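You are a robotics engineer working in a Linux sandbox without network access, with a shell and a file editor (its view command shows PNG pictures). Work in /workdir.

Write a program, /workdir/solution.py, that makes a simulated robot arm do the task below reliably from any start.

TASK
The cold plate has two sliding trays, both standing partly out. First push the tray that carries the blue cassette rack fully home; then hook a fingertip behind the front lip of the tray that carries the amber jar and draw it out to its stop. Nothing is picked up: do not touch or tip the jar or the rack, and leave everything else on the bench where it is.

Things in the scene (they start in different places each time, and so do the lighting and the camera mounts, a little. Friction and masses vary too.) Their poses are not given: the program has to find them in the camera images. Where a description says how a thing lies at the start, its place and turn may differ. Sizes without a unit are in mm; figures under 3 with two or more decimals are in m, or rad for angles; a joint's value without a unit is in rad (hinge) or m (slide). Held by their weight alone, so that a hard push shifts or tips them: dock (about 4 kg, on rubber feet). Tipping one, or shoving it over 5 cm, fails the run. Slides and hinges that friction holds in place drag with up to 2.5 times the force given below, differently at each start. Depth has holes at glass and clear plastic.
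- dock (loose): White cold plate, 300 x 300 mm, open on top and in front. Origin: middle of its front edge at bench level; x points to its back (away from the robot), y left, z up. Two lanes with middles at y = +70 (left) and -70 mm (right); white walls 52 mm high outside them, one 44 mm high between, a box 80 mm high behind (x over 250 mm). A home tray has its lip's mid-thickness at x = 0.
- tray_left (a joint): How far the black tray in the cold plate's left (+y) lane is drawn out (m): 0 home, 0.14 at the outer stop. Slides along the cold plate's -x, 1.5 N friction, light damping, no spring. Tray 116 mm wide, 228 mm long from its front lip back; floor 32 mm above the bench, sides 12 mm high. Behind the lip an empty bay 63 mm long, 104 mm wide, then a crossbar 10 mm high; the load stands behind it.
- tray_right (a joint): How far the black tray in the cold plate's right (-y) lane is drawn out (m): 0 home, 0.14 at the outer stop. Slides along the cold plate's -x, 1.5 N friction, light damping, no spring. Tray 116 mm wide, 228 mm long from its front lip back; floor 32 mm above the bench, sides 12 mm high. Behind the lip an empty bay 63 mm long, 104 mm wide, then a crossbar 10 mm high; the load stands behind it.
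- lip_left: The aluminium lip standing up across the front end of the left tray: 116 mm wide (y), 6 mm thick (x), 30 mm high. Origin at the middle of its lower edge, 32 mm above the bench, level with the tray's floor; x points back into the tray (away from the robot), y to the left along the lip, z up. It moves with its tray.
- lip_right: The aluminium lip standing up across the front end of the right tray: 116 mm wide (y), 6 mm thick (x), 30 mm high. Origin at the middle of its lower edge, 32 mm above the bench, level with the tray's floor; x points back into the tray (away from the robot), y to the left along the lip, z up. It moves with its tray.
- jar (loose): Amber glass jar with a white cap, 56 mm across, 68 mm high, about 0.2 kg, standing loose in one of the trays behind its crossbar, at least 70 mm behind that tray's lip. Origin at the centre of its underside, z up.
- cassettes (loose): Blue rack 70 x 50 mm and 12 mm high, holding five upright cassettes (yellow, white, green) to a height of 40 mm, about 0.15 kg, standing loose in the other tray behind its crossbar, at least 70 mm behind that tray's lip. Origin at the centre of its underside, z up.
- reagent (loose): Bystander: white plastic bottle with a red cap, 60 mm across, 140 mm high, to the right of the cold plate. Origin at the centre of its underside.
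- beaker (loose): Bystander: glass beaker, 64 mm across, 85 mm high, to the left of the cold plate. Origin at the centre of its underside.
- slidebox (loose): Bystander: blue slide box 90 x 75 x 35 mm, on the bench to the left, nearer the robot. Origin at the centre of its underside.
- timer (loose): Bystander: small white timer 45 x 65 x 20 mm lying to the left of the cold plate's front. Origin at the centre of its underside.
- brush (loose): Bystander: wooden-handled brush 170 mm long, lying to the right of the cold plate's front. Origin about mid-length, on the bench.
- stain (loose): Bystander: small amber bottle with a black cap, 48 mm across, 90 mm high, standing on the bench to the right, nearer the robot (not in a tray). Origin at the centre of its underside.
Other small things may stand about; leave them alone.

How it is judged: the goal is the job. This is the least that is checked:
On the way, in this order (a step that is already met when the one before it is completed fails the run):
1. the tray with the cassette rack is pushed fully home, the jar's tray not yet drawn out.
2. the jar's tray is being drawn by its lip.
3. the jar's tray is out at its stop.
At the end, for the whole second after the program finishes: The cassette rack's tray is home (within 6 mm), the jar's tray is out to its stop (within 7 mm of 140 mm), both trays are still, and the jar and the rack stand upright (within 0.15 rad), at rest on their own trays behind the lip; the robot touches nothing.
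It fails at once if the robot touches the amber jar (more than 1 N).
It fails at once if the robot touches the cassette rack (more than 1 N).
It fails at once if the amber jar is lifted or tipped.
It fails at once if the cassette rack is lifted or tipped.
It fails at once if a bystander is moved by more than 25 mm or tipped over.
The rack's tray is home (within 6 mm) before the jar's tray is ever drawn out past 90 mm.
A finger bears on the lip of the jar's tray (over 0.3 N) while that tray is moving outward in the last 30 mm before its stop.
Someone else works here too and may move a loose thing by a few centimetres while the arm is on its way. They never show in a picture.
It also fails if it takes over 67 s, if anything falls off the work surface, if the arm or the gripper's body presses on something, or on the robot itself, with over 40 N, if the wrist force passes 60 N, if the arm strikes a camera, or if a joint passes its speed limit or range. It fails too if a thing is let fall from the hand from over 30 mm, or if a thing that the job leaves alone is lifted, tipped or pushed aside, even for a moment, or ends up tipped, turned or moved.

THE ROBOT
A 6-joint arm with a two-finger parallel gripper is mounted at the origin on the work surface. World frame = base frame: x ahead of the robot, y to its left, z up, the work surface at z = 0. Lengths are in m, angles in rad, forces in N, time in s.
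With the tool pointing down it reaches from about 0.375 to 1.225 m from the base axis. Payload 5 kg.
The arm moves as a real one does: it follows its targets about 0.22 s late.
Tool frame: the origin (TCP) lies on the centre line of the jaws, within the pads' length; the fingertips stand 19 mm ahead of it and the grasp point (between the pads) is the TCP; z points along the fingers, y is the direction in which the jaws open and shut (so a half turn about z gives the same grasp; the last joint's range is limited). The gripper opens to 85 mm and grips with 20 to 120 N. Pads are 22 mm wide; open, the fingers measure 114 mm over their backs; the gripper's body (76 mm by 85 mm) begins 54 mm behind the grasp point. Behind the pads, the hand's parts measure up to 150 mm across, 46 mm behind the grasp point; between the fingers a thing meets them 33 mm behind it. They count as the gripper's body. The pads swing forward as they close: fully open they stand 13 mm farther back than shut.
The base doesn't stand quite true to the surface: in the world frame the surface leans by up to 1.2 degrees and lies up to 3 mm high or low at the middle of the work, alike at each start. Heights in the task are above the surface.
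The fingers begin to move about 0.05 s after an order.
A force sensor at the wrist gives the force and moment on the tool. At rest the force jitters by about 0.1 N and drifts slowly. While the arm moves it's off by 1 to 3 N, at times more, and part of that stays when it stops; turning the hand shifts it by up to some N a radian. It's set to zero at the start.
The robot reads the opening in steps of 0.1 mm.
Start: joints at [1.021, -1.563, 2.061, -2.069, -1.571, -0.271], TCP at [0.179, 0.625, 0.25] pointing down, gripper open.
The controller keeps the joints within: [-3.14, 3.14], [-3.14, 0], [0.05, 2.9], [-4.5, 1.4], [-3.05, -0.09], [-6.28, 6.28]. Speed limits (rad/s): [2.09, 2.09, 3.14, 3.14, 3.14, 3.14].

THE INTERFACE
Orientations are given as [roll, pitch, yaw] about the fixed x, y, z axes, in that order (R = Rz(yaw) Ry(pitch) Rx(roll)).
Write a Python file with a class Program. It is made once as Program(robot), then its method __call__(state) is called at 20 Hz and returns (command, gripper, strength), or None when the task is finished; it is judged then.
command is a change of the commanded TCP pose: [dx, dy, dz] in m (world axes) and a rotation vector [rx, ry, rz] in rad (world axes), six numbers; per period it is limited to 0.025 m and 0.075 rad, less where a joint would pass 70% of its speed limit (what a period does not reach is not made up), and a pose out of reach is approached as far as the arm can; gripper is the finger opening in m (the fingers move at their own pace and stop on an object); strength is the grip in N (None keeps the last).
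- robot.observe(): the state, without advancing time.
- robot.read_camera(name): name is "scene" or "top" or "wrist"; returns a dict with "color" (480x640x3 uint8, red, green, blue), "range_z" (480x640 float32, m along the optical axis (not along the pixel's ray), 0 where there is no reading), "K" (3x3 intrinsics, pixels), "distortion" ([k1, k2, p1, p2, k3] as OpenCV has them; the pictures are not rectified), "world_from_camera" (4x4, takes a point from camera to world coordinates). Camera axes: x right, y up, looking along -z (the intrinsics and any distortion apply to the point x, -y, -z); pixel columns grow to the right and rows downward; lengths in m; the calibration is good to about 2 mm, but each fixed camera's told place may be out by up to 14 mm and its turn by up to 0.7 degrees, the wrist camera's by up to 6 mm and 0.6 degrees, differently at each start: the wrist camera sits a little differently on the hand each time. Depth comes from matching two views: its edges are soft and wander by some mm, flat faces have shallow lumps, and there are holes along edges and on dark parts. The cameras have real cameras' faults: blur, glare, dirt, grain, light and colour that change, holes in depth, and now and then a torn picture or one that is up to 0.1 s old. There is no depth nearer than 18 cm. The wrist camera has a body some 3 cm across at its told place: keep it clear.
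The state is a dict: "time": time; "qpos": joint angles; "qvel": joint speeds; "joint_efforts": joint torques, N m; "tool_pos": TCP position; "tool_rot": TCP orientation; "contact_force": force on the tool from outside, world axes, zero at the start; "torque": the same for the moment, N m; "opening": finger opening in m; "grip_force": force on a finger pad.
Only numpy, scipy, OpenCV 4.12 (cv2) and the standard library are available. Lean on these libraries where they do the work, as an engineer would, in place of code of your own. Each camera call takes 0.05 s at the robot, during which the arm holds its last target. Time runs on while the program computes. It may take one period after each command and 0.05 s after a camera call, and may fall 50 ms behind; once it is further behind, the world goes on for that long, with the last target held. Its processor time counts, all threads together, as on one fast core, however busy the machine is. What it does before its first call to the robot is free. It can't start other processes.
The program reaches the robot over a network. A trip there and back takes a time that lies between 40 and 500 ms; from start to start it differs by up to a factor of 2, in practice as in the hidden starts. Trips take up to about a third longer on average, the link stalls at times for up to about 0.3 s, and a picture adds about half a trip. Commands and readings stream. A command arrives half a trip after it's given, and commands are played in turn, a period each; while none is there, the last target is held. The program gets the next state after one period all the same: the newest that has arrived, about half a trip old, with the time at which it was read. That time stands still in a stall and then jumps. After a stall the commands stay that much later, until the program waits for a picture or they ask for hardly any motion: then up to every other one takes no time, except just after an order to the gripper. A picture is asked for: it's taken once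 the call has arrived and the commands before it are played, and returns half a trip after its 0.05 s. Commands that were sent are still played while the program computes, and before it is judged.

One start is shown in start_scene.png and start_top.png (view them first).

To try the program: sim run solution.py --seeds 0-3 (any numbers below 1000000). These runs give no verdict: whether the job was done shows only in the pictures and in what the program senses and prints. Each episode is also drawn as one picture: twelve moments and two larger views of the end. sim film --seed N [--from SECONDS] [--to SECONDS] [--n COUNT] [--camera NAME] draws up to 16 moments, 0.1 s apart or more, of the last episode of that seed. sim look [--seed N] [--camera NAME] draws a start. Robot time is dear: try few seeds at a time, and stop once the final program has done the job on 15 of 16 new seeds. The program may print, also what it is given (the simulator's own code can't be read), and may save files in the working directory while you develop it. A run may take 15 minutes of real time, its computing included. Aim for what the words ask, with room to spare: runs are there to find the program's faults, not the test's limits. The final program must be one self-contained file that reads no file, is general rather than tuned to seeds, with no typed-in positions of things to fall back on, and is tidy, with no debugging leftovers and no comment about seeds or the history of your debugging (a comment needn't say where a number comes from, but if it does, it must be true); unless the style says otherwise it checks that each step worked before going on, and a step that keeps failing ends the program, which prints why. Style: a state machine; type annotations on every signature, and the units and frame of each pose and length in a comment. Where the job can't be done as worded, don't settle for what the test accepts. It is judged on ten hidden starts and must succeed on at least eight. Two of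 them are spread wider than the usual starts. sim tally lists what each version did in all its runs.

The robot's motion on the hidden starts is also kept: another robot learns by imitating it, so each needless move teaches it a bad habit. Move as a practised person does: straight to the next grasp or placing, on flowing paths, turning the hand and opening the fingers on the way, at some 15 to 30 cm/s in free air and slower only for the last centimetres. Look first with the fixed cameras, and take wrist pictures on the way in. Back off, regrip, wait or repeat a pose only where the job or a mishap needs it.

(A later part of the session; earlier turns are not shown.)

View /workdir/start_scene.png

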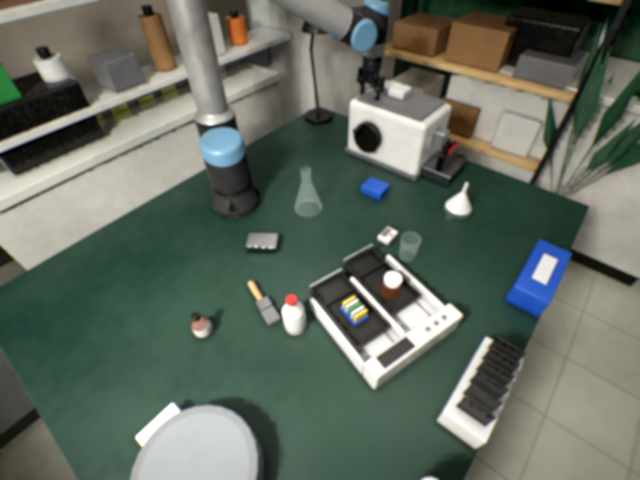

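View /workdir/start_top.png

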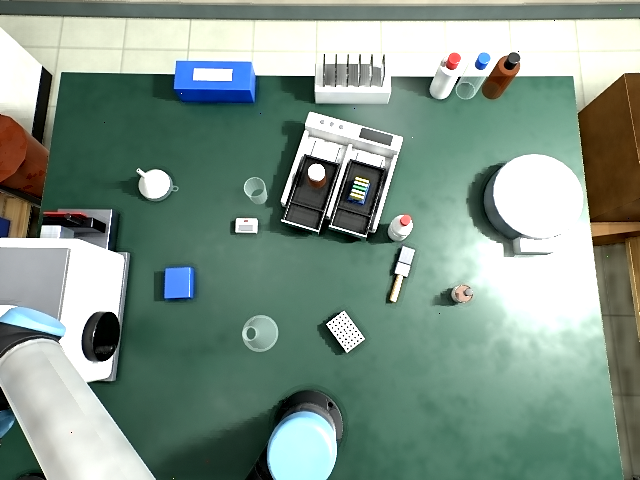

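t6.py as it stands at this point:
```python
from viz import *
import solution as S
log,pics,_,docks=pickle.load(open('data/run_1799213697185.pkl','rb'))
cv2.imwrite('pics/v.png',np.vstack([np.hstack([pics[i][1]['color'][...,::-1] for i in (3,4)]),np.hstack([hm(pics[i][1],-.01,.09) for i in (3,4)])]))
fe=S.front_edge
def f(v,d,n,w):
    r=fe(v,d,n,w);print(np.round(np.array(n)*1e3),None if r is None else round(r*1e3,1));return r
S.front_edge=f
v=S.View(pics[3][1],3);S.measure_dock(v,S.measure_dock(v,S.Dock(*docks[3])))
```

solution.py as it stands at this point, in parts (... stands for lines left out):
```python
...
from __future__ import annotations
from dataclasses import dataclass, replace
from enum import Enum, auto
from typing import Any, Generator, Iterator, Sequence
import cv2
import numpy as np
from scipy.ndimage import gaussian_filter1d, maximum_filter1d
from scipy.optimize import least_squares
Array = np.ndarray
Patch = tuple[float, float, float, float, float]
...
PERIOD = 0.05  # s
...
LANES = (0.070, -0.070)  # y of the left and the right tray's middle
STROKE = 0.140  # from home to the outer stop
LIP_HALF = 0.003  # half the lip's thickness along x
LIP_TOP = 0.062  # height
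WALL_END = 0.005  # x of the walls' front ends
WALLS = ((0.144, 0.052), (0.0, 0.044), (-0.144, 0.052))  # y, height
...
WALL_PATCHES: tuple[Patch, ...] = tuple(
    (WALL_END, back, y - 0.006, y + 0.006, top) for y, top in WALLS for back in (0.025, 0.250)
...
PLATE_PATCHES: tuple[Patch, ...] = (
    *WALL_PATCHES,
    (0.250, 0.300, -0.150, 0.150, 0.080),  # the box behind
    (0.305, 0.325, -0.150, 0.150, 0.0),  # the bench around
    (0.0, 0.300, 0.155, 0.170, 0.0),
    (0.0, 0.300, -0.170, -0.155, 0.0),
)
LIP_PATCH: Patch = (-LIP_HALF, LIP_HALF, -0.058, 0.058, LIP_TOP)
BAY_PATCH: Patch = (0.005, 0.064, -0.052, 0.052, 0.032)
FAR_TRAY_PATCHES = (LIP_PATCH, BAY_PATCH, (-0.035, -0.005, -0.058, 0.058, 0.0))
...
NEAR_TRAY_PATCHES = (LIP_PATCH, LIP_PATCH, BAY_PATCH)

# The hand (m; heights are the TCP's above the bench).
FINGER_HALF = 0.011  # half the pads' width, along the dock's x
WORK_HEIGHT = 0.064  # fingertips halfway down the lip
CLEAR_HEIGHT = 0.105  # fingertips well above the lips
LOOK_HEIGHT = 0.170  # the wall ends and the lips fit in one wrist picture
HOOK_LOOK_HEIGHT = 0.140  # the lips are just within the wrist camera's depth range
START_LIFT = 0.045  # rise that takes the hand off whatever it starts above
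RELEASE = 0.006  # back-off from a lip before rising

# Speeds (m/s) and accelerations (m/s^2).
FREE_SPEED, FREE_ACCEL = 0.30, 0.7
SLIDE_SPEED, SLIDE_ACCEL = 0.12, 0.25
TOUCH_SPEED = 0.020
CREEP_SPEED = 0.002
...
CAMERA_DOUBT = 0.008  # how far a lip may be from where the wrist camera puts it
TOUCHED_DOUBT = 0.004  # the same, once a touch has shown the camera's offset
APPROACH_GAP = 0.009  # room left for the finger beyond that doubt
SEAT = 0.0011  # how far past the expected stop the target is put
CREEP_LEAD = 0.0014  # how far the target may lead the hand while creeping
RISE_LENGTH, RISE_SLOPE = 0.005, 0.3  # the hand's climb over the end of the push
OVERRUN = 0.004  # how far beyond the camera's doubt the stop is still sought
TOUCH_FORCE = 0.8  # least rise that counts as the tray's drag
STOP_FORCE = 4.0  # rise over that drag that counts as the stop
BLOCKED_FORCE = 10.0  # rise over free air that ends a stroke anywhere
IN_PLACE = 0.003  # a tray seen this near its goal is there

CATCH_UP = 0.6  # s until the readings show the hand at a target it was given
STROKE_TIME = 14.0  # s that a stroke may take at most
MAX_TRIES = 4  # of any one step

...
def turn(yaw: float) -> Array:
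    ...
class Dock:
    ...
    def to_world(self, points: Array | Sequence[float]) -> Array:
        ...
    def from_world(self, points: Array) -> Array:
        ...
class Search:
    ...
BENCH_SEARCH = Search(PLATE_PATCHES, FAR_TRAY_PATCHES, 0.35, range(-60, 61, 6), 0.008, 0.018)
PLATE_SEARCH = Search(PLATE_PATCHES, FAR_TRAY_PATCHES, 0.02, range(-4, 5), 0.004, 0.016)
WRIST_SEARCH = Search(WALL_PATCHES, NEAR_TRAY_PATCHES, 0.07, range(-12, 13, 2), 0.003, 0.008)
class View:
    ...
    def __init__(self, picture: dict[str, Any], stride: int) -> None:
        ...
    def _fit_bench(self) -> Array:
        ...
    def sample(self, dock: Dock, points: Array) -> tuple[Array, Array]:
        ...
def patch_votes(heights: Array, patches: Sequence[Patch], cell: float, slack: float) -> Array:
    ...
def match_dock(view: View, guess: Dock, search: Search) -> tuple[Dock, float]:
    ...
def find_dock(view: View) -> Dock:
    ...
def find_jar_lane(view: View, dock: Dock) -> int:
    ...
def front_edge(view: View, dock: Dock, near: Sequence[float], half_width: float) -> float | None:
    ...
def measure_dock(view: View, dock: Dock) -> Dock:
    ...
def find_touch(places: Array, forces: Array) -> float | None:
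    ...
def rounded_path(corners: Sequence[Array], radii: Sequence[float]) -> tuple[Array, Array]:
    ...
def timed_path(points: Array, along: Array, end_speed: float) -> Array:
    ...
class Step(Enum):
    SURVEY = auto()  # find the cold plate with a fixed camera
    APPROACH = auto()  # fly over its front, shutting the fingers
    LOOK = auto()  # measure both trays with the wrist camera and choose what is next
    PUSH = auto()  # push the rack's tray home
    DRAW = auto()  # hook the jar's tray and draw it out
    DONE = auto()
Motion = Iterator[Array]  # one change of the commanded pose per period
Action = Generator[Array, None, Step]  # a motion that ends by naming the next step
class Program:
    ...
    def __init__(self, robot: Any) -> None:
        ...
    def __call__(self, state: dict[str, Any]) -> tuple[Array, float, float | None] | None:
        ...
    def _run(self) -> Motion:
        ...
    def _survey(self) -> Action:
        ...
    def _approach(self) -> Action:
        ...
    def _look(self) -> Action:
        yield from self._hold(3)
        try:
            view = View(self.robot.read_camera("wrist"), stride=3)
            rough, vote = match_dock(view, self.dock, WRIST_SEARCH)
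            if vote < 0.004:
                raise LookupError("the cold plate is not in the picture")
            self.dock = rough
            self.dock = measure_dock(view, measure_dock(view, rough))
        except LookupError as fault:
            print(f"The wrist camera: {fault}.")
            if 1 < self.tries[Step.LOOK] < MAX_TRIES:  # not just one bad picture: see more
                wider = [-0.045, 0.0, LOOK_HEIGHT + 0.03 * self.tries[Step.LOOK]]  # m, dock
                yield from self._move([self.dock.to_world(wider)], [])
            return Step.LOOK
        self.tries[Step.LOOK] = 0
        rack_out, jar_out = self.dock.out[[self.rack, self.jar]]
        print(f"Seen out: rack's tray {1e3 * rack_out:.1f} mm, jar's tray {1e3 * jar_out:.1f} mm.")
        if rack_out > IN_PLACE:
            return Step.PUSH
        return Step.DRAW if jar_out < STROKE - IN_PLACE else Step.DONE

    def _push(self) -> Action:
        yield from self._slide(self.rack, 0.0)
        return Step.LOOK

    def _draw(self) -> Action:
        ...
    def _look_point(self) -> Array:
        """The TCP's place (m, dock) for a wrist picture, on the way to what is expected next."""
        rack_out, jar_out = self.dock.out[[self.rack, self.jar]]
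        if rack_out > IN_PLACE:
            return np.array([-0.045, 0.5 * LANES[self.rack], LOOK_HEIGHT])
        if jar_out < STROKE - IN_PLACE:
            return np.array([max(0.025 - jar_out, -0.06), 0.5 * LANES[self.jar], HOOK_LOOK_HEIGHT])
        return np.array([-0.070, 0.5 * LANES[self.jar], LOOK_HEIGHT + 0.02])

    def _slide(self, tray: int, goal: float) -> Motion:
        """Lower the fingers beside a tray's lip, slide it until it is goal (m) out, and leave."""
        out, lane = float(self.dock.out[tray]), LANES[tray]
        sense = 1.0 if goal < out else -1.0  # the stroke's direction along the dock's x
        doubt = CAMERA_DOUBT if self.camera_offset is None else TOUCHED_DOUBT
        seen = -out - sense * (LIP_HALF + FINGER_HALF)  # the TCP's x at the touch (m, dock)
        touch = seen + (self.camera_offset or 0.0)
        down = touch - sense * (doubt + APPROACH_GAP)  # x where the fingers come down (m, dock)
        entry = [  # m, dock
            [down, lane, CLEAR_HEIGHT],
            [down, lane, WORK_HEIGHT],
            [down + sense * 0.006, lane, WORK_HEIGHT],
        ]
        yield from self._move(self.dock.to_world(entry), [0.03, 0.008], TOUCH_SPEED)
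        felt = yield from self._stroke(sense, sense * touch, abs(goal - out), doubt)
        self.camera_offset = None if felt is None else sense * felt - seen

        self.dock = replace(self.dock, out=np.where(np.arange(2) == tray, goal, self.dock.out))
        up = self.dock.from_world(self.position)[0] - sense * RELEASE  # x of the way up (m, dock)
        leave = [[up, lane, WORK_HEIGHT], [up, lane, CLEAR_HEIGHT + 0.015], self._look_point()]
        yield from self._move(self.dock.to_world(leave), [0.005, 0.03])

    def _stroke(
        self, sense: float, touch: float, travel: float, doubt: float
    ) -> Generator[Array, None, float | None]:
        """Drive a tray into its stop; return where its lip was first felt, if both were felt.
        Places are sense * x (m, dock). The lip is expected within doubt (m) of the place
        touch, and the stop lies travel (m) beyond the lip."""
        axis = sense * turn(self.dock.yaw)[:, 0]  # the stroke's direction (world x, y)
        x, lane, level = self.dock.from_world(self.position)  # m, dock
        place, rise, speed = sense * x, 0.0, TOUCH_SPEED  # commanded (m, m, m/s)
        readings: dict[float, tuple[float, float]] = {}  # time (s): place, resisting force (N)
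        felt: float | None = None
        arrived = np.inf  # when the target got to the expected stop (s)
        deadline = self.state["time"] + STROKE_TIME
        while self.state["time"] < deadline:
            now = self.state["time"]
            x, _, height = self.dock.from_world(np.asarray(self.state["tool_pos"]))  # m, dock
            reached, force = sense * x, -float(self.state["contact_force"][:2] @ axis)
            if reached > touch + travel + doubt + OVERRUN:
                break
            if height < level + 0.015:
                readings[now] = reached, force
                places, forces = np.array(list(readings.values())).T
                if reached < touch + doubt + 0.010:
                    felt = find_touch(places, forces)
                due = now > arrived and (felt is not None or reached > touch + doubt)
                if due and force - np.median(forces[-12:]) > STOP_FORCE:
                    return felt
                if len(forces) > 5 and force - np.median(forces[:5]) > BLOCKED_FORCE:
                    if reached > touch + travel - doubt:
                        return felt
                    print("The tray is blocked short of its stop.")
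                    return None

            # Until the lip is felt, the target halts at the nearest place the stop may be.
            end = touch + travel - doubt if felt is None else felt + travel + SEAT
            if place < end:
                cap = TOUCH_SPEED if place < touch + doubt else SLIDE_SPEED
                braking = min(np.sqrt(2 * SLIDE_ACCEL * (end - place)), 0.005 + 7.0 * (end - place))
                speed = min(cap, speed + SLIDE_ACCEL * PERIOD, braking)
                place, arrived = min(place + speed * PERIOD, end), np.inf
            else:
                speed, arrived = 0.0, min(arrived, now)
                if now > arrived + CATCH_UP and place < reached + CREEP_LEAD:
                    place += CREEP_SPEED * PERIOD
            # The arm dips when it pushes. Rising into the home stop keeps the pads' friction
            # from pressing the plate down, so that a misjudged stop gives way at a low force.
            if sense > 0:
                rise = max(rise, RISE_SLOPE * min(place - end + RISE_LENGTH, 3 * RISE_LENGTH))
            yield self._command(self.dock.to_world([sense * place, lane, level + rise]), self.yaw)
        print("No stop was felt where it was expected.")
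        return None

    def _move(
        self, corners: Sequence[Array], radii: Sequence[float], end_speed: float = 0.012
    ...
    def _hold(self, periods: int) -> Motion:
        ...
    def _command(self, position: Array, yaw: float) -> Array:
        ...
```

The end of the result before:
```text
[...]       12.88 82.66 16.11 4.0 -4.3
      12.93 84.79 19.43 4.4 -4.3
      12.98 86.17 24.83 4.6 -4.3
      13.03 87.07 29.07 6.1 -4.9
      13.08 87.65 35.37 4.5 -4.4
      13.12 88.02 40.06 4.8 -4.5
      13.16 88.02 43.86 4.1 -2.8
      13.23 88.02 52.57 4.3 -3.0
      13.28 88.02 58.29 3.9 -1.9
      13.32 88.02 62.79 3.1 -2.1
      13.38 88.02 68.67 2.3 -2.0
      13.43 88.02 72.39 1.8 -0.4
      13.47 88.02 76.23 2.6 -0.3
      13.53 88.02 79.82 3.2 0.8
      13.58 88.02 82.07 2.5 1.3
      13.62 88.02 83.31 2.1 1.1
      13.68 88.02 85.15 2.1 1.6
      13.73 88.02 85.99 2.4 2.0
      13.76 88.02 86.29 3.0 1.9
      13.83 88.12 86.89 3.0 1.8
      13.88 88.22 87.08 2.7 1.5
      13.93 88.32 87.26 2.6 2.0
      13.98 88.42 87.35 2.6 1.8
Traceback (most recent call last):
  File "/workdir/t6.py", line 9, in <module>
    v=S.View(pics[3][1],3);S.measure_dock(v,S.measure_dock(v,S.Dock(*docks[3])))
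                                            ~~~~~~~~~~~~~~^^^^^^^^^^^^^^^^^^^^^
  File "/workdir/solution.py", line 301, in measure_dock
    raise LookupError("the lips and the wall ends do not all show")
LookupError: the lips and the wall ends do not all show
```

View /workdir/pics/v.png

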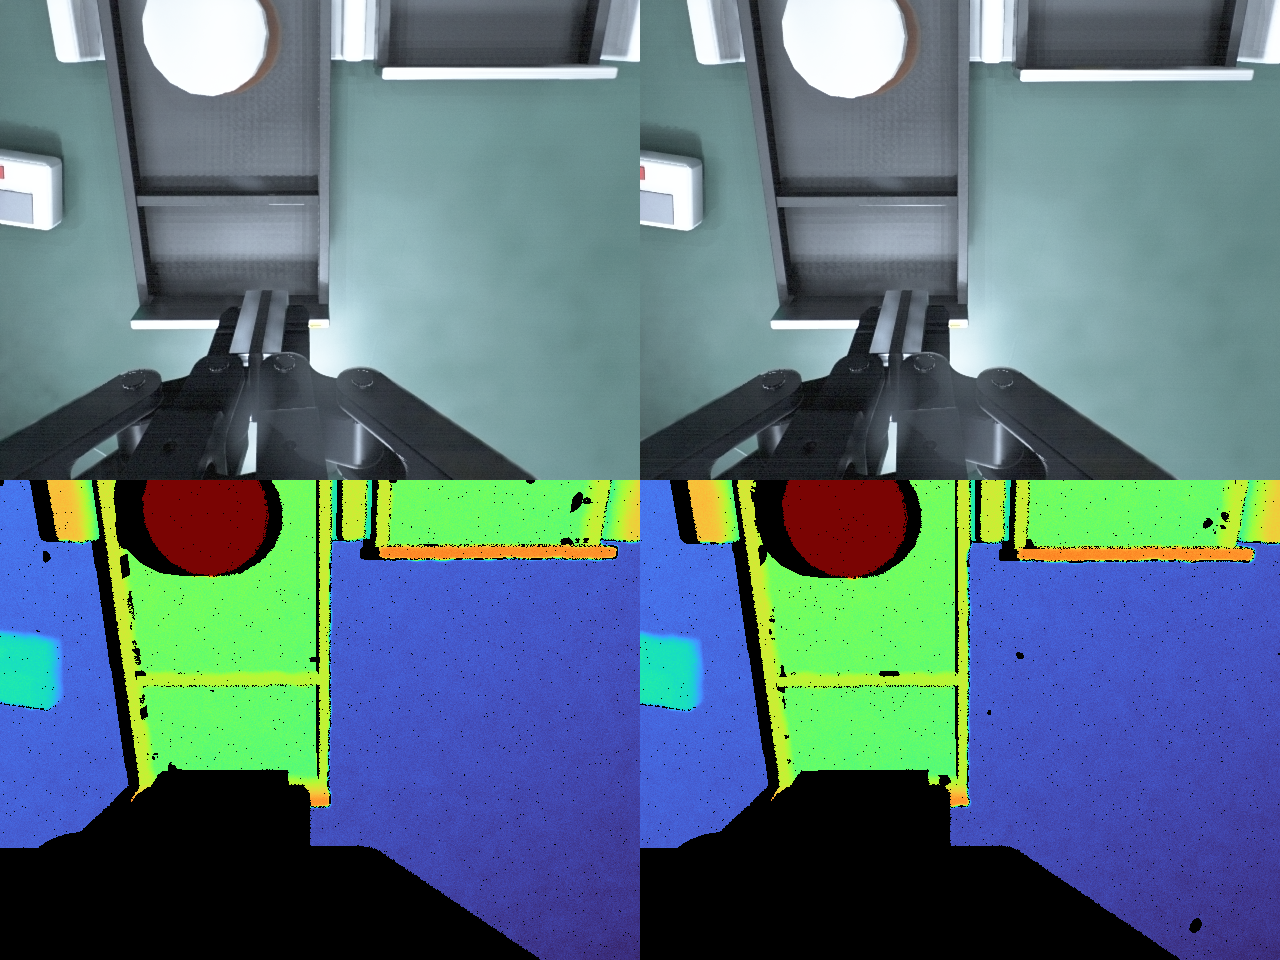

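```bash
cd /workdir; python3 - <<'E'
s=open('solution.py').read()
a=s.index("        if rack_out > IN_PLACE:\n            return np.array");b=s.index("    def _slide(")
s=s[:a]+'''        if rack_out > IN_PLACE:
            return np.array([-0.045, LANES[self.rack] + LOOK_ASIDE, LOOK_HEIGHT])
        if jar_out < STROKE - IN_PLACE:
            over_bay = max(0.018 - jar_out, -0.060)
            return np.array([over_bay, LANES[self.jar] + LOOK_ASIDE, HOOK_LOOK_HEIGHT])
        return np.array([-0.070, LANES[self.jar] + LOOK_ASIDE, LOOK_HEIGHT + 0.020])

'''+s[b:]
s=s.replace("START_LIFT =","LOOK_ASIDE = 0.018  # left of a lane's middle, as the fingers hide the depth to their left\nSTART_LIFT =",1)
s=s.replace("BLOCKED_FORCE = 10.0","BLOCKED_FORCE = 12.0")
s=s.replace('''                due = now > arrived and (felt is not None or reached > touch + doubt)
                if due and''','''                on_lip = felt is not None or reached > touch + doubt
                due = now > arrived and on_lip and reached > place - OVERRUN
                if due and''')
s=s.replace('''        dock = ''','''        dock = ''')
open('solution.py','w').write(s)
E
sed -n 1,135p solution.py; sed -n '/^class Step/,$p' solution.py
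```

```text
"""Push the cassette rack's tray home, then draw the jar's tray out to its stop.

A fixed camera finds the cold plate and tells the trays apart. The wrist camera
measures how far each tray has to slide and checks the result. The arm is too
stiff and too late to feel for a stop at speed, so the light first touch on the
lip anchors the measured travel, and the hand eases into the stop from there.

Units: m, rad, N, s. Frames:
  world  the robot's base: x ahead, y left, z up.
  dock   origin at the middle of the cold plate's front edge, x to its back,
         y left; heights are measured from the bench.
"""
from __future__ import annotations

from dataclasses import dataclass, replace
from enum import Enum, auto
from typing import Any, Generator, Iterator, Sequence

import cv2
import numpy as np
from scipy.ndimage import gaussian_filter1d, maximum_filter1d
from scipy.optimize import least_squares

Array = np.ndarray
Patch = tuple[float, float, float, float, float]

cv2.setNumThreads(1)

PERIOD = 0.05  # s

# The cold plate (m, dock frame).
LANES = (0.070, -0.070)  # y of the left and the right tray's middle
STROKE = 0.140  # from home to the outer stop
LIP_HALF = 0.003  # half the lip's thickness along x
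LIP_TOP = 0.062  # height
WALL_END = 0.005  # x of the walls' front ends
WALLS = ((0.144, 0.052), (0.0, 0.044), (-0.144, 0.052))  # y, height
# Level patches as (x from, x to, y from, y to, height); a tray's are from its lip's middle.
# One that is listed twice counts twice.
WALL_PATCHES: tuple[Patch, ...] = tuple(
    (WALL_END, back, y - 0.006, y + 0.006, top) for y, top in WALLS for back in (0.025, 0.250)
)
PLATE_PATCHES: tuple[Patch, ...] = (
    *WALL_PATCHES,
    (0.250, 0.300, -0.150, 0.150, 0.080),  # the box behind
    (0.305, 0.325, -0.150, 0.150, 0.0),  # the bench around
    (0.0, 0.300, 0.155, 0.170, 0.0),
    (0.0, 0.300, -0.170, -0.155, 0.0),
)
LIP_PATCH: Patch = (-LIP_HALF, LIP_HALF, -0.058, 0.058, LIP_TOP)
BAY_PATCH: Patch = (0.005, 0.064, -0.052, 0.052, 0.032)
FAR_TRAY_PATCHES = (LIP_PATCH, BAY_PATCH, (-0.035, -0.005, -0.058, 0.058, 0.0))
# The wrist camera resolves the lip, but the lip hides the bench in front of it.
NEAR_TRAY_PATCHES = (LIP_PATCH, LIP_PATCH, BAY_PATCH)

# The hand (m; heights are the TCP's above the bench).
FINGER_HALF = 0.011  # half the pads' width, along the dock's x
WORK_HEIGHT = 0.064  # fingertips halfway down the lip
CLEAR_HEIGHT = 0.105  # fingertips well above the lips
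LOOK_HEIGHT = 0.170  # the wall ends and the lips fit in one wrist picture
HOOK_LOOK_HEIGHT = 0.140  # the lips are just within the wrist camera's depth range
LOOK_ASIDE = 0.018  # left of a lane's middle, as the fingers hide the depth to their left
START_LIFT = 0.045  # rise that takes the hand off whatever it starts above
RELEASE = 0.006  # back-off from a lip before rising

# Speeds (m/s) and accelerations (m/s^2).
FREE_SPEED, FREE_ACCEL = 0.30, 0.7
SLIDE_SPEED, SLIDE_ACCEL = 0.12, 0.25
TOUCH_SPEED = 0.020
CREEP_SPEED = 0.002

# Sliding a tray (m along its travel, N).
CAMERA_DOUBT = 0.008  # how far a lip may be from where the wrist camera puts it
TOUCHED_DOUBT = 0.004  # the same, once a touch has shown the camera's offset
APPROACH_GAP = 0.009  # room left for the finger beyond that doubt
SEAT = 0.0011  # how far past the expected stop the target is put
CREEP_LEAD = 0.0014  # how far the target may lead the hand while creeping
RISE_LENGTH, RISE_SLOPE = 0.005, 0.3  # the hand's climb over the end of the push
OVERRUN = 0.004  # how far beyond the camera's doubt the stop is still sought
TOUCH_FORCE = 0.8  # least rise that counts as the tray's drag
STOP_FORCE = 4.0  # rise over that drag that counts as the stop
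BLOCKED_FORCE = 12.0  # rise over free air that ends a stroke anywhere
IN_PLACE = 0.003  # a tray seen this near its goal is there

CATCH_UP = 0.6  # s until the readings show the hand at a target it was given
STROKE_TIME = 14.0  # s that a stroke may take at most
MAX_TRIES = 4  # of any one step


# ---------------------------------------------------------------- perception
def turn(yaw: float) -> Array:
    """The 2x2 rotation by yaw (rad)."""
    return np.array([[np.cos(yaw), -np.sin(yaw)], [np.sin(yaw), np.cos(yaw)]])


@dataclass(frozen=True)
class Dock:
    """Where the cold plate and its trays are."""

    origin: Array  # x, y (m, world)
    yaw: float  # rad, about the world's z
    bench: Array  # a, b, c of the bench z = a x + b y + c (m, world)
    out: Array  # how far the left and the right tray are drawn out (m)

    def to_world(self, points: Array | Sequence[float]) -> Array:
        """Take (..., 3) points from the dock frame to the world (m)."""
        points = np.asarray(points, float)
        normal = np.append(-self.bench[:2], 1.0)
        xy = points[..., :2] @ turn(self.yaw).T + self.origin
        z = xy @ self.bench[:2] + self.bench[2]
        return np.concatenate([xy, z[..., None]], -1) + points[..., 2:] * normal

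    def from_world(self, points: Array) -> Array:
        """Take (..., 3) points from the world to the dock frame (m)."""
        height = points[..., 2:] - (points[..., :2] @ self.bench[:2])[..., None] - self.bench[2]
        xy = points[..., :2] + height * self.bench[:2] - self.origin
        return np.concatenate([xy @ turn(self.yaw), height], -1)


@dataclass(frozen=True)
class Search:
    """How a height map is searched for the cold plate."""

    plate: tuple[Patch, ...]  # its fixed parts
    tray: tuple[Patch, ...]  # its sliding parts
    reach: float  # largest shift from the guess (m)
    turns: range  # turns from the guess (degrees)
    cell: float  # the map's grid (m)
    slack: float  # height error that still fits (m)


BENCH_SEARCH = Search(PLATE_PATCHES, FAR_TRAY_PATCHES, 0.35, range(-60, 61, 6), 0.008, 0.018)
PLATE_SEARCH = Search(PLATE_PATCHES, FAR_TRAY_PATCHES, 0.02, range(-4, 5), 0.004, 0.016)
WRIST_SEARCH = Search(WALL_PATCHES, NEAR_TRAY_PATCHES, 0.07, range(-12, 13, 2), 0.003, 0.008)

class Step(Enum):
    SURVEY = auto()  # find the cold plate with a fixed camera
    APPROACH = auto()  # fly over its front, shutting the fingers
    LOOK = auto()  # measure both trays with the wrist camera and choose what is next
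    PUSH = auto()  # push the rack's tray home
    DRAW = auto()  # hook the jar's tray and draw it out
    DONE = auto()


Motion = Iterator[Array]  # one change of the commanded pose per period
Action = Generator[Array, None, Step]  # a motion that ends by naming the next step


class Program:
    """Runs the steps; each is a generator of commands that returns the step to follow."""

    def __init__(self, robot: Any) -> None:
        self.robot = robot
        self.state: dict[str, Any] = {}
        self.position = np.zeros(3)  # commanded TCP (m, world)
        self.yaw = 0.0  # commanded turn of the hand about the world's z (rad)
        self.opening = 0.085  # commanded (m)
        self.dock: Dock
        self.jar = self.rack = 0  # indices in LANES
        self.camera_offset: float | None = None  # felt less seen x of a lip (m, dock)
        self.tries = {step: 0 for step in Step}
        self.commands = self._run()

    def __call__(self, state: dict[str, Any]) -> tuple[Array, float, float | None] | None:
        self.state = state
        command = next(self.commands, None)
        return None if command is None else (command, self.opening, None)

    def _run(self) -> Motion:
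        self.position = np.array(self.state["tool_pos"], float)
        self.yaw = float(self.state["tool_rot"][2])
        actions = {
            Step.SURVEY: self._survey,
            Step.APPROACH: self._approach,
            Step.LOOK: self._look,
            Step.PUSH: self._push,
            Step.DRAW: self._draw,
        }
        step = Step.SURVEY
        while step in actions:
            self.tries[step] += 1
            if self.tries[step] > MAX_TRIES:
                print(f"Giving up: {step.name} did not work in {MAX_TRIES} tries.")
                return
            step = yield from actions[step]()
        print("Done: the rack's tray is home and the jar's tray is out at its stop.")

    # The steps.
    def _survey(self) -> Action:
        camera = "top" if self.tries[Step.SURVEY] % 2 else "scene"
        try:
            view = View(self.robot.read_camera(camera), stride=1)
            self.dock = find_dock(view)
            self.jar = find_jar_lane(view, self.dock)
        except LookupError as fault:
            print(f"The {camera} camera: {fault}.")
            yield from self._hold(1)
            return Step.SURVEY
        self.rack = 1 - self.jar
        return Step.APPROACH

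    def _approach(self) -> Action:
        goal = self.dock.to_world(self._look_point())  # m, world, as are the corners below
        way = goal - self.position
        lifted = self.position + way * [0.03, 0.03, 0.0] + [0.0, 0.0, START_LIFT]
        above = lifted + way * [0.75, 0.75, 0.0]
        above[:2] *= max(1.0, np.hypot(*goal[:2]) / np.hypot(*above[:2]))  # bow around the base
        for command in self._move([lifted, above, goal], [0.05, 0.20]):
            if np.linalg.norm(goal - self.position) < 0.75 * np.linalg.norm(way):
                self.opening = 0.0
            yield command
        return Step.LOOK

    def _look(self) -> Action:
        yield from self._hold(3)
        try:
            view = View(self.robot.read_camera("wrist"), stride=3)
            rough, vote = match_dock(view, self.dock, WRIST_SEARCH)
            if vote < 0.004:
                raise LookupError("the cold plate is not in the picture")
            self.dock = rough
            self.dock = measure_dock(view, measure_dock(view, rough))
        except LookupError as fault:
            print(f"The wrist camera: {fault}.")
            if 1 < self.tries[Step.LOOK] < MAX_TRIES:  # not just one bad picture: see more
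                wider = [-0.045, 0.0, LOOK_HEIGHT + 0.03 * self.tries[Step.LOOK]]  # m, dock
                yield from self._move([self.dock.to_world(wider)], [])
            return Step.LOOK
        self.tries[Step.LOOK] = 0
        rack_out, jar_out = self.dock.out[[self.rack, self.jar]]
        print(f"Seen out: rack's tray {1e3 * rack_out:.1f} mm, jar's tray {1e3 * jar_out:.1f} mm.")
        if rack_out > IN_PLACE:
            return Step.PUSH
        return Step.DRAW if jar_out < STROKE - IN_PLACE else Step.DONE

    def _push(self) -> Action:
        yield from self._slide(self.rack, 0.0)
        return Step.LOOK

    def _draw(self) -> Action:
        yield from self._slide(self.jar, STROKE)
        return Step.LOOK

    # Their parts.
    def _look_point(self) -> Array:
        """The TCP's place (m, dock) for a wrist picture, on the way to what is expected next."""
        rack_out, jar_out = self.dock.out[[self.rack, self.jar]]
        if rack_out > IN_PLACE:
            return np.array([-0.045, LANES[self.rack] + LOOK_ASIDE, LOOK_HEIGHT])
        if jar_out < STROKE - IN_PLACE:
            over_bay = max(0.018 - jar_out, -0.060)
            return np.array([over_bay, LANES[self.jar] + LOOK_ASIDE, HOOK_LOOK_HEIGHT])
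        return np.array([-0.070, LANES[self.jar] + LOOK_ASIDE, LOOK_HEIGHT + 0.020])

    def _slide(self, tray: int, goal: float) -> Motion:
        """Lower the fingers beside a tray's lip, slide it until it is goal (m) out, and leave."""
        out, lane = float(self.dock.out[tray]), LANES[tray]
        sense = 1.0 if goal < out else -1.0  # the stroke's direction along the dock's x
        doubt = CAMERA_DOUBT if self.camera_offset is None else TOUCHED_DOUBT
        seen = -out - sense * (LIP_HALF + FINGER_HALF)  # the TCP's x at the touch (m, dock)
        touch = seen + (self.camera_offset or 0.0)
        down = touch - sense * (doubt + APPROACH_GAP)  # x where the fingers come down (m, dock)
        entry = [  # m, dock
            [down, lane, CLEAR_HEIGHT],
            [down, lane, WORK_HEIGHT],
            [down + sense * 0.006, lane, WORK_HEIGHT],
        ]
        yield from self._move(self.dock.to_world(entry), [0.03, 0.008], TOUCH_SPEED)
        felt = yield from self._stroke(sense, sense * touch, abs(goal - out), doubt)
        self.camera_offset = None if felt is None else sense * felt - seen

        self.dock = replace(self.dock, out=np.where(np.arange(2) == tray, goal, self.dock.out))
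        up = self.dock.from_world(self.position)[0] - sense * RELEASE  # x of the way up (m, dock)
        leave = [[up, lane, WORK_HEIGHT], [up, lane, CLEAR_HEIGHT + 0.015], self._look_point()]
        yield from self._move(self.dock.to_world(leave), [0.005, 0.03])

    def _stroke(
        self, sense: float, touch: float, travel: float, doubt: float
    ) -> Generator[Array, None, float | None]:
        """Drive a tray into its stop; return where its lip was first felt, if both were felt.
        Places are sense * x (m, dock). The lip is expected within doubt (m) of the place
        touch, and the stop lies travel (m) beyond the lip."""
        axis = sense * turn(self.dock.yaw)[:, 0]  # the stroke's direction (world x, y)
        x, lane, level = self.dock.from_world(self.position)  # m, dock
        place, rise, speed = sense * x, 0.0, TOUCH_SPEED  # commanded (m, m, m/s)
        readings: dict[float, tuple[float, float]] = {}  # time (s): place, resisting force (N)
        felt: float | None = None
        arrived = np.inf  # when the target got to the expected stop (s)
        deadline = self.state["time"] + STROKE_TIME
        while self.state["time"] < deadline:
            now = self.state["time"]
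            x, _, height = self.dock.from_world(np.asarray(self.state["tool_pos"]))  # m, dock
            reached, force = sense * x, -float(self.state["contact_force"][:2] @ axis)
            if reached > touch + travel + doubt + OVERRUN:
                break
            if height < level + 0.015:
                readings[now] = reached, force
                places, forces = np.array(list(readings.values())).T
                if reached < touch + doubt + 0.010:
                    felt = find_touch(places, forces)
                on_lip = felt is not None or reached > touch + doubt
                due = now > arrived and on_lip and reached > place - OVERRUN
                if due and force - np.median(forces[-12:]) > STOP_FORCE:
                    return felt
                if len(forces) > 5 and force - np.median(forces[:5]) > BLOCKED_FORCE:
                    if reached > touch + travel - doubt:
                        return felt
                    print("The tray is blocked short of its stop.")
                    return None

            # Until the lip is felt, the target halts at the nearest place the stop may be.
            end = touch + travel - doubt if felt is None else felt + travel + SEAT
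            if place < end:
                cap = TOUCH_SPEED if place < touch + doubt else SLIDE_SPEED
                braking = min(np.sqrt(2 * SLIDE_ACCEL * (end - place)), 0.005 + 7.0 * (end - place))
                speed = min(cap, speed + SLIDE_ACCEL * PERIOD, braking)
                place, arrived = min(place + speed * PERIOD, end), np.inf
            else:
                speed, arrived = 0.0, min(arrived, now)
                if now > arrived + CATCH_UP and place < reached + CREEP_LEAD:
                    place += CREEP_SPEED * PERIOD
            # The arm dips when it pushes. Rising into the home stop keeps the pads' friction
            # from pressing the plate down, so that a misjudged stop gives way at a low force.
            if sense > 0:
                rise = max(rise, RISE_SLOPE * min(place - end + RISE_LENGTH, 3 * RISE_LENGTH))
            yield self._command(self.dock.to_world([sense * place, lane, level + rise]), self.yaw)
        print("No stop was felt where it was expected.")
        return None

    def _move(
        self, corners: Sequence[Array], radii: Sequence[float], end_speed: float = 0.012
    ) -> Motion:
        """Flow through corners (m, world), rounded over radii (m), squaring up to the dock."""
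        targets = timed_path(*rounded_path([self.position, *corners], radii), end_speed)
        share = np.minimum(np.arange(1, len(targets) + 1) / (0.85 * len(targets)), 1.0)
        yaws = self.yaw + (self.dock.yaw - self.yaw) * share**2 * (3 - 2 * share)
        for target, yaw in zip(targets, yaws):
            yield self._command(target, yaw)

    def _hold(self, periods: int) -> Motion:
        """Keep the target for some periods, which lets the lagging arm come to rest."""
        for _ in range(periods):
            yield np.zeros(6)

    def _command(self, position: Array, yaw: float) -> Array:
        """The change that takes the commanded pose to position (m, world) and yaw (rad)."""
        change = np.concatenate([position - self.position, [0.0, 0.0, yaw - self.yaw]])
        self.position, self.yaw = position, yaw
        return change
```

```bash
cd /workdir; (cat solution.py; cat <<'E'

_B=Program
class _R:
    def __init__(s,r): s.r=r
    def read_camera(s,n):
        im=s.r.read_camera(n)
        if n=='top': im=dict(im,range_z=im['range_z']*0)
        return im
class Program(_B):
    def __init__(s,r): super().__init__(_R(r))
    def _approach(s):
        s.dock=replace(s.dock,origin=s.dock.origin+[-.035,.025]); return (yield from super()._approach())
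    def _push(s):
        if s.tries[Step.PUSH]==1: s.dock=replace(s.dock,origin=s.dock.origin+[-.025,0])
        return (yield from super()._push())
E
) > fault.py; sim run fault.py --seeds 107 | grep -v drawn
```

```text
seed 107: ran (32.66 s, 0.15 s of it while the program computed)
  peaks (forces smoothed over 0.04 s; joint_speed as a share of its limit): {'wrist_N': 13.31, 'joint_speed': 0.29}
  printed:
    The top camera: the picture has almost no depth.
    Seen out: rack's tray 27.9 mm, jar's tray 44.4 mm.
    No stop was felt where it was expected.
    Seen out: rack's tray 11.8 mm, jar's tray 44.8 mm.
    Seen out: rack's tray 0.3 mm, jar's tray 45.3 mm.
    Seen out: rack's tray -0.0 mm, jar's tray 140.4 mm.
    Done: the rack's tray is home and the jar's tray is out at its stop.
1 run
```

```bash
cd /workdir; sim run solution.py --seeds 200-207 | grep -v printed; sim run solution.py --seeds 208-215 | grep -v printed
```

```text
seed 200: ran (15.58 s, 0.19 s of it while the program computed)
  peaks (forces smoothed over 0.04 s; joint_speed as a share of its limit): {'wrist_N': 13.42, 'joint_speed': 0.25}
    Seen out: rack's tray 64.7 mm, jar's tray 33.7 mm.
    Seen out: rack's tray 0.6 mm, jar's tray 33.6 mm.
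    Seen out: rack's tray -0.0 mm, jar's tray 139.5 mm.
    Done: the rack's tray is home and the jar's tray is out at its stop.
seed 201: ran (16.83 s, 0.2 s of it while the program computed)
  peaks (forces smoothed over 0.04 s; joint_speed as a share of its limit): {'wrist_N': 16.97, 'joint_speed': 0.31}
    Seen out: rack's tray 52.1 mm, jar's tray 30.8 mm.
    Seen out: rack's tray 0.3 mm, jar's tray 30.7 mm.
    Seen out: rack's tray -0.0 mm, jar's tray 139.8 mm.
    Done: the rack's tray is home and the jar's tray is out at its stop.
seed 202: ran (16.08 s, 0.19 s of it while the program computed)
  peaks (forces smoothed over 0.04 s; joint_speed as a share of its limit): {'wrist_N': 13.08, 'joint_speed': 0.27}
    Seen out: rack's tray 59.8 mm, jar's tray 45.7 mm.
    Seen out: rack's tray 0.2 mm, jar's tray 46.1 mm.
    Seen out: rack's tray -0.4 mm, jar's tray 139.0 mm.
    Done: the rack's tray is home and the jar's tray is out at its stop.
seed 203: ran (17.93 s, 0.2 s of it while the program computed)
  peaks (forces smoothed over 0.04 s; joint_speed as a share of its limit): {'wrist_N': 17.69, 'joint_speed': 0.31}
    Seen out: rack's tray 59.4 mm, jar's tray 37.8 mm.
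    Seen out: rack's tray 0.5 mm, jar's tray 38.1 mm.
    Seen out: rack's tray -0.2 mm, jar's tray 139.8 mm.
    Done: the rack's tray is home and the jar's tray is out at its stop.
seed 204: ran (17.41 s, 0.2 s of it while the program computed)
  peaks (forces smoothed over 0.04 s; joint_speed as a share of its limit): {'wrist_N': 13.7, 'joint_speed': 0.31}
    Seen out: rack's tray 46.6 mm, jar's tray 28.3 mm.
    Seen out: rack's tray 0.5 mm, jar's tray 28.8 mm.
    Seen out: rack's tray -0.4 mm, jar's tray 140.4 mm.
    Done: the rack's tray is home and the jar's tray is out at its stop.
seed 205: ran (17.24 s, 0.2 s of it while the program computed)
  peaks (forces smoothed over 0.04 s; joint_speed as a share of its limit): {'wrist_N': 12.48, 'joint_speed': 0.28}
    Seen out: rack's tray 41.9 mm, jar's tray 30.5 mm.
    Seen out: rack's tray 0.9 mm, jar's tray 30.9 mm.
    Seen out: rack's tray -0.1 mm, jar's tray 139.9 mm.
    Done: the rack's tray is home and the jar's tray is out at its stop.
seed 206: ran (16.77 s, 0.18 s of it while the program computed)
  peaks (forces smoothed over 0.04 s; joint_speed as a share of its limit): {'wrist_N': 15.0, 'joint_speed': 0.26}
    Seen out: rack's tray 61.0 mm, jar's tray 29.3 mm.
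    Seen out: rack's tray 0.5 mm, jar's tray 29.6 mm.
    Seen out: rack's tray 0.0 mm, jar's tray 140.1 mm.
    Done: the rack's tray is home and the jar's tray is out at its stop.
seed 207: ran (17.32 s, 0.17 s of it while the program computed)
  peaks (forces smoothed over 0.04 s; joint_speed as a share of its limit): {'wrist_N': 17.29, 'joint_speed': 0.29}
    Seen out: rack's tray 55.6 mm, jar's tray 63.3 mm.
    Seen out: rack's tray 0.3 mm, jar's tray 63.6 mm.
    Seen out: rack's tray -0.1 mm, jar's tray 140.2 mm.
    Done: the rack's tray is home and the jar's tray is out at its stop.
seed 200 drawn, picture: /workdir/pics/film_35_200.png
seed 201 drawn, picture: /workdir/pics/film_35_201.png
seed 202 drawn, picture: /workdir/pics/film_35_202.png
seed 203 drawn, picture: /workdir/pics/film_35_203.png
seed 204 drawn, picture: /workdir/pics/film_35_204.png
seed 205 drawn, picture: /workdir/pics/film_35_205.png
seed 206 drawn, picture: /workdir/pics/film_35_206.png
seed 207 drawn, picture: /workdir/pics/film_35_207.png
8 run
seed 208: ran (17.38 s, 0.18 s of it while the program computed)
  peaks (forces smoothed over 0.04 s; joint_speed as a share of its limit): {'wrist_N': 14.69, 'joint_speed': 0.28}
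    Seen out: rack's tray 56.4 mm, jar's tray 61.9 mm.
    Seen out: rack's tray 0.3 mm, jar's tray 62.2 mm.
    Seen out: rack's tray -0.1 mm, jar's tray 139.8 mm.
    Done: the rack's tray is home and the jar's tray is out at its stop.
seed 209: ran (16.4 s, 0.21 s of it while the program computed)
  peaks (forces smoothed over 0.04 s; joint_speed as a share of its limit): {'wrist_N': 11.62, 'joint_speed': 0.29}
    Seen out: rack's tray 44.2 mm, jar's tray 64.8 mm.
    Seen out: rack's tray 0.1 mm, jar's tray 64.7 mm.
    Seen out: rack's tray -0.2 mm, jar's tray 140.6 mm.
    Done: the rack's tray is home and the jar's tray is out at its stop.
seed 210: ran (17.14 s, 0.19 s of it while the program computed)
  peaks (forces smoothed over 0.04 s; joint_speed as a share of its limit): {'wrist_N': 14.59, 'joint_speed': 0.32}
    Seen out: rack's tray 53.8 mm, jar's tray 49.1 mm.
    Seen out: rack's tray 0.5 mm, jar's tray 49.2 mm.
    Seen out: rack's tray 0.2 mm, jar's tray 140.6 mm.
    Done: the rack's tray is home and the jar's tray is out at its stop.
seed 211: ran (17.22 s, 0.18 s of it while the program computed)
  peaks (forces smoothed over 0.04 s; joint_speed as a share of its limit): {'wrist_N': 15.38, 'joint_speed': 0.32}
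    Seen out: rack's tray 28.0 mm, jar's tray 50.0 mm.
    Seen out: rack's tray 0.2 mm, jar's tray 50.3 mm.
    Seen out: rack's tray -0.1 mm, jar's tray 140.0 mm.
    Done: the rack's tray is home and the jar's tray is out at its stop.
seed 212: ran (17.76 s, 0.18 s of it while the program computed)
  peaks (forces smoothed over 0.04 s; joint_speed as a share of its limit): {'wrist_N': 15.59, 'joint_speed': 0.28}
    Seen out: rack's tray 30.7 mm, jar's tray 32.1 mm.
    Seen out: rack's tray 0.4 mm, jar's tray 32.4 mm.
    Seen out: rack's tray -0.2 mm, jar's tray 140.4 mm.
    Done: the rack's tray is home and the jar's tray is out at its stop.
seed 213: ran (15.86 s, 0.17 s of it while the program computed)
  peaks (forces smoothed over 0.04 s; joint_speed as a share of its limit): {'wrist_N': 14.67, 'joint_speed': 0.28}
    Seen out: rack's tray 40.4 mm, jar's tray 57.7 mm.
    Seen out: rack's tray -0.0 mm, jar's tray 57.6 mm.
    Seen out: rack's tray -0.2 mm, jar's tray 138.3 mm.
    Done: the rack's tray is home and the jar's tray is out at its stop.
seed 214: ran (15.98 s, 0.19 s of it while the program computed)
  peaks (forces smoothed over 0.04 s; joint_speed as a share of its limit): {'wrist_N': 14.12, 'joint_speed': 0.31}
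    Seen out: rack's tray 43.6 mm, jar's tray 57.8 mm.
    Seen out: rack's tray 0.4 mm, jar's tray 57.8 mm.
    Seen out: rack's tray -0.1 mm, jar's tray 139.5 mm.
    Done: the rack's tray is home and the jar's tray is out at its stop.
seed 215: ran (16.04 s, 0.17 s of it while the program computed)
  peaks (forces smoothed over 0.04 s; joint_speed as a share of its limit): {'wrist_N': 12.9, 'joint_speed': 0.3}
    Seen out: rack's tray 46.1 mm, jar's tray 28.1 mm.
    Seen out: rack's tray 0.8 mm, jar's tray 28.3 mm.
    Seen out: rack's tray 0.3 mm, jar's tray 140.2 mm.
    Done: the rack's tray is home and the jar's tray is out at its stop.
seed 208 drawn, picture: /workdir/pics/film_43_208.png
seed 209 drawn, picture: /workdir/pics/film_43_209.png
seed 210 drawn, picture: /workdir/pics/film_43_210.png
seed 211 drawn, picture: /workdir/pics/film_43_211.png
seed 212 drawn, picture: /workdir/pics/film_43_212.png
seed 213 drawn, picture: /workdir/pics/film_43_213.png
seed 214 drawn, picture: /workdir/pics/film_43_214.png
seed 215 drawn, picture: /workdir/pics/film_43_215.png
8 run
```

```bash
cd /workdir; python3 - <<'E'
import cv2,glob,numpy as np
T=[]
for f in sorted(glob.glob('pics/film_*_2[01][0-9].png'),key=lambda f:f[-7:]):
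    im=cv2.imread(f);w=cv2.resize(im[675:,:600],(300,225));t=np.hstack([im[:225,:300],im[450:675,900:],w]);cv2.putText(t,f[-7:-4],(5,215),0,.7,(0,255,255),2);T.append(t)
cv2.imwrite('pics/v.png',np.hstack([np.vstack(T[:8]),np.vstack(T[8:])]))
E
sim tally solution.py
```

View /workdir/pics/v.png

```text
version 1, cap.py: 4 runs, on seeds 0-3; peak wrist force 0 N, highest fall 0 mm, largest shift of a thing to be left alone 0 mm
version 2, ex.py: 2 runs, on seeds 1-2; peak wrist force 54 N, highest fall 0 mm, largest shift of a thing to be left alone 0 mm
version 3, dbg.py: 3 runs, on seeds 0-2; peak wrist force 29 N, highest fall 0 mm, largest shift of a thing to be left alone 0 mm
version 4, over.py: 1 runs, on seeds 2; peak wrist force 29 N, highest fall 0 mm, largest shift of a thing to be left alone 0 mm
version 5, dbg.py: 8 runs, on seeds 3-10; peak wrist force 18 N, highest fall 0 mm, largest shift of a thing to be left alone 0 mm
version 6, dbg.py: 8 runs, on seeds 100-107; peak wrist force 22 N, highest fall 0 mm, largest shift of a thing to be left alone 0 mm
version 7, fault.py: 1 runs, on seeds 107; peak wrist force 13 N, highest fall 0 mm, largest shift of a thing to be left alone 0 mm
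version 8, solution.py as it stands: 16 runs, on seeds 200-215; peak wrist force 18 N, highest fall 0 mm, largest shift of a thing to be left alone 1 mm
```

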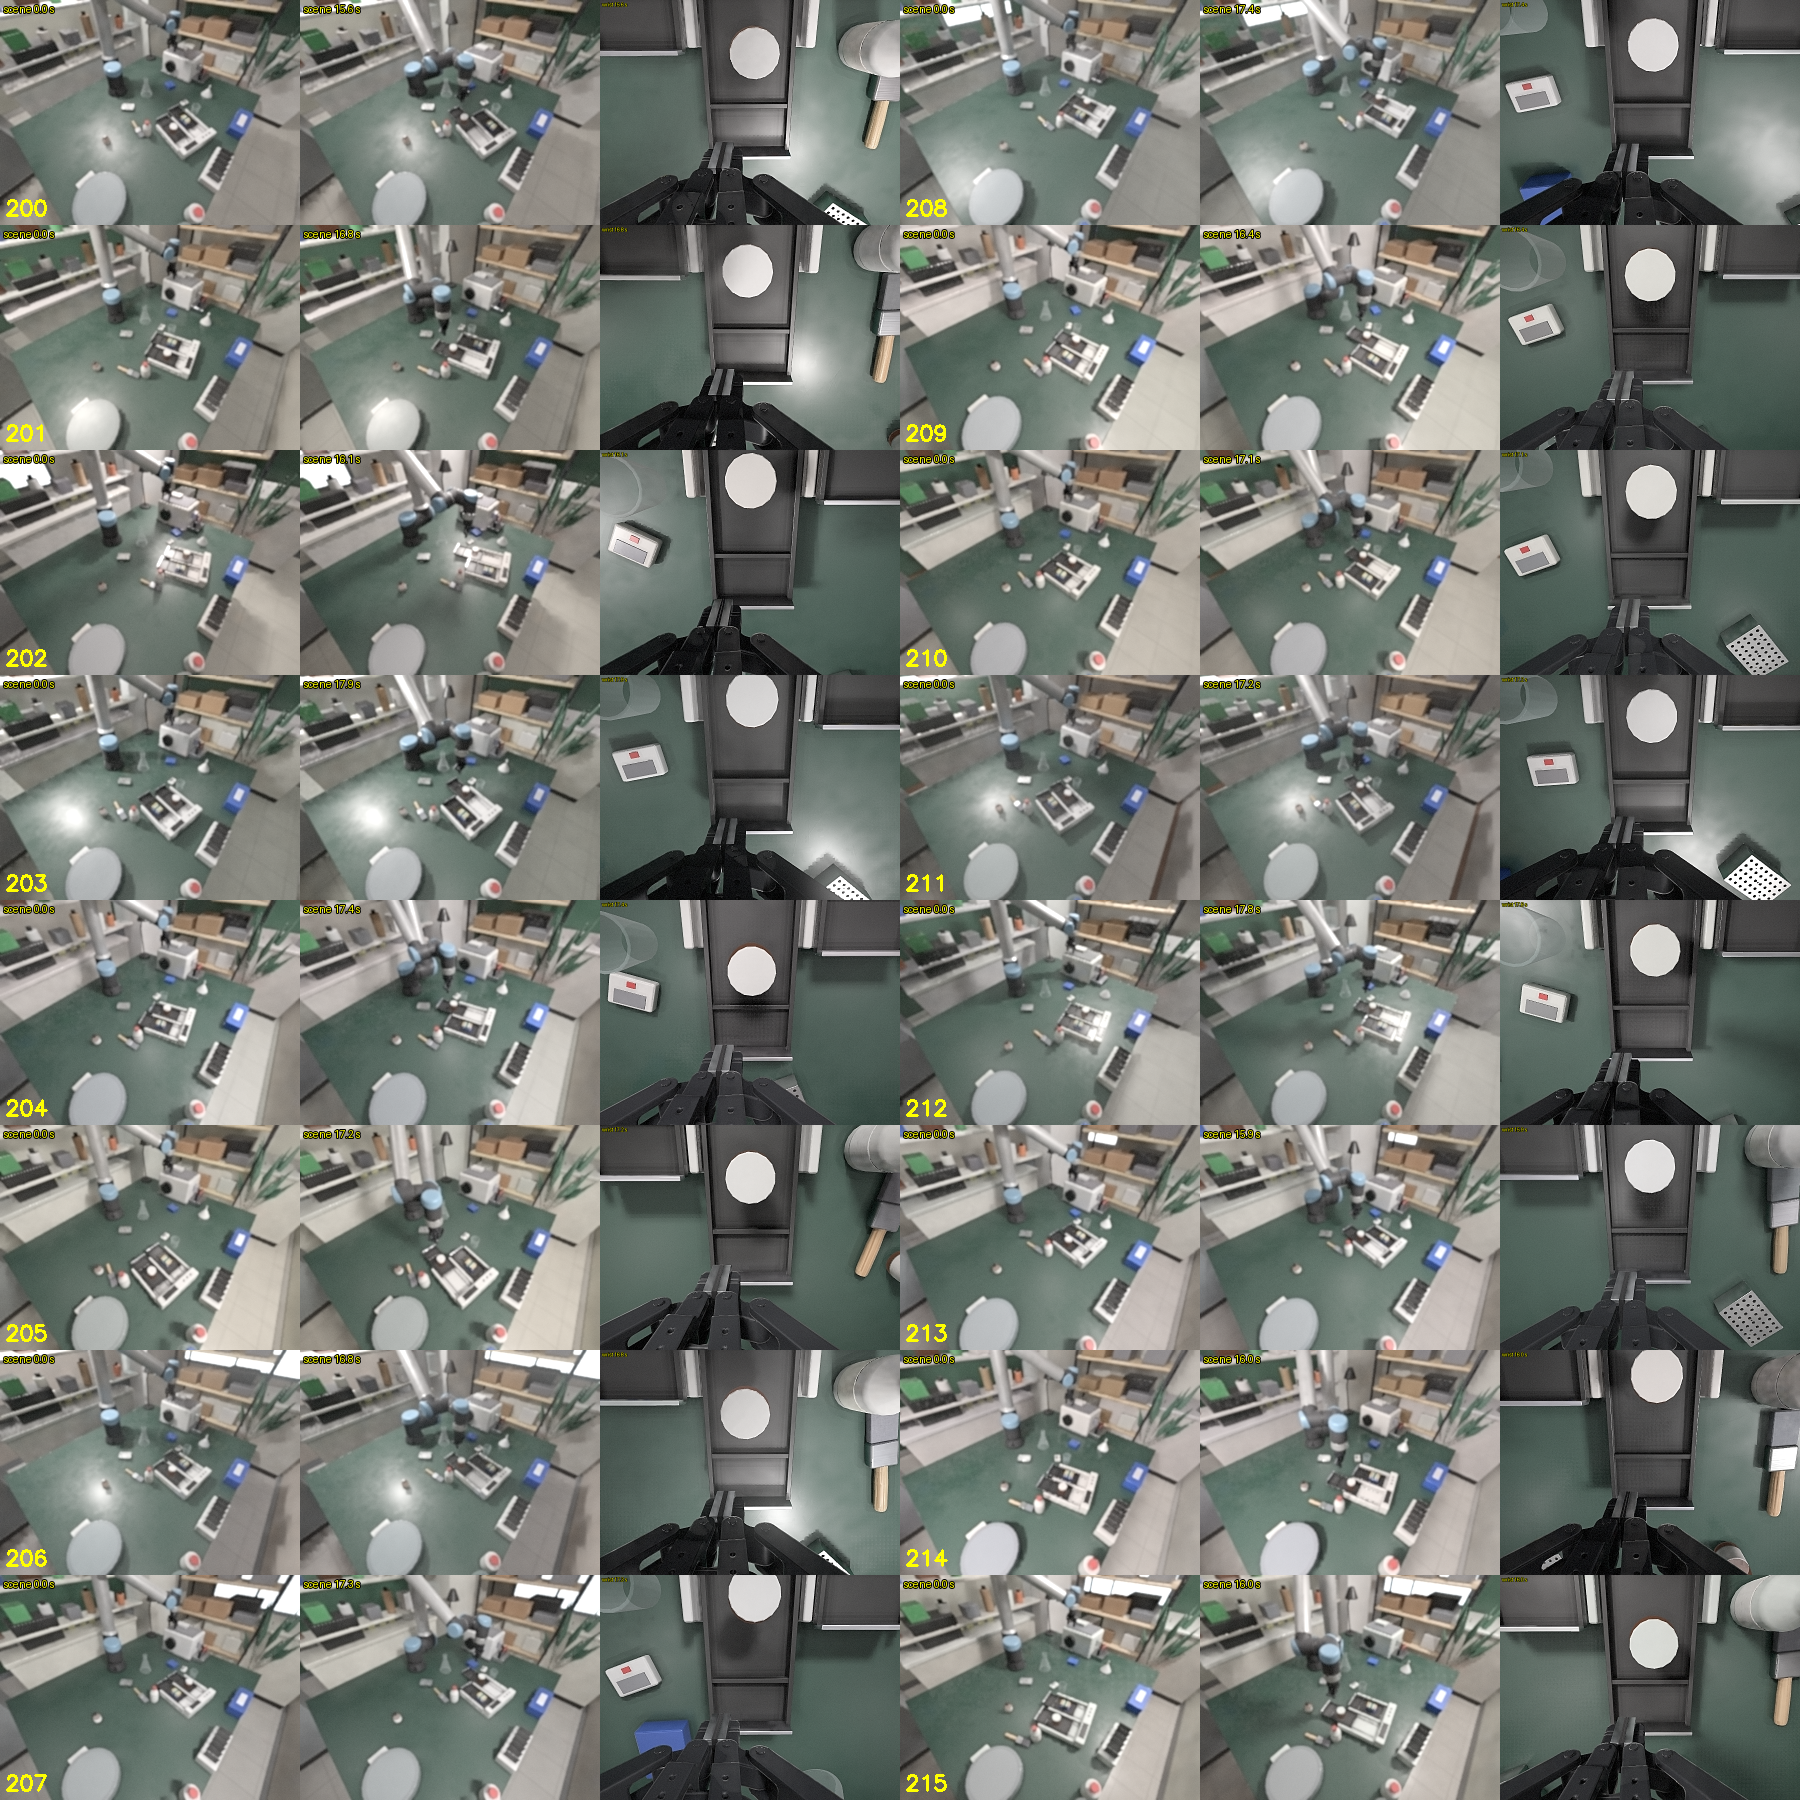

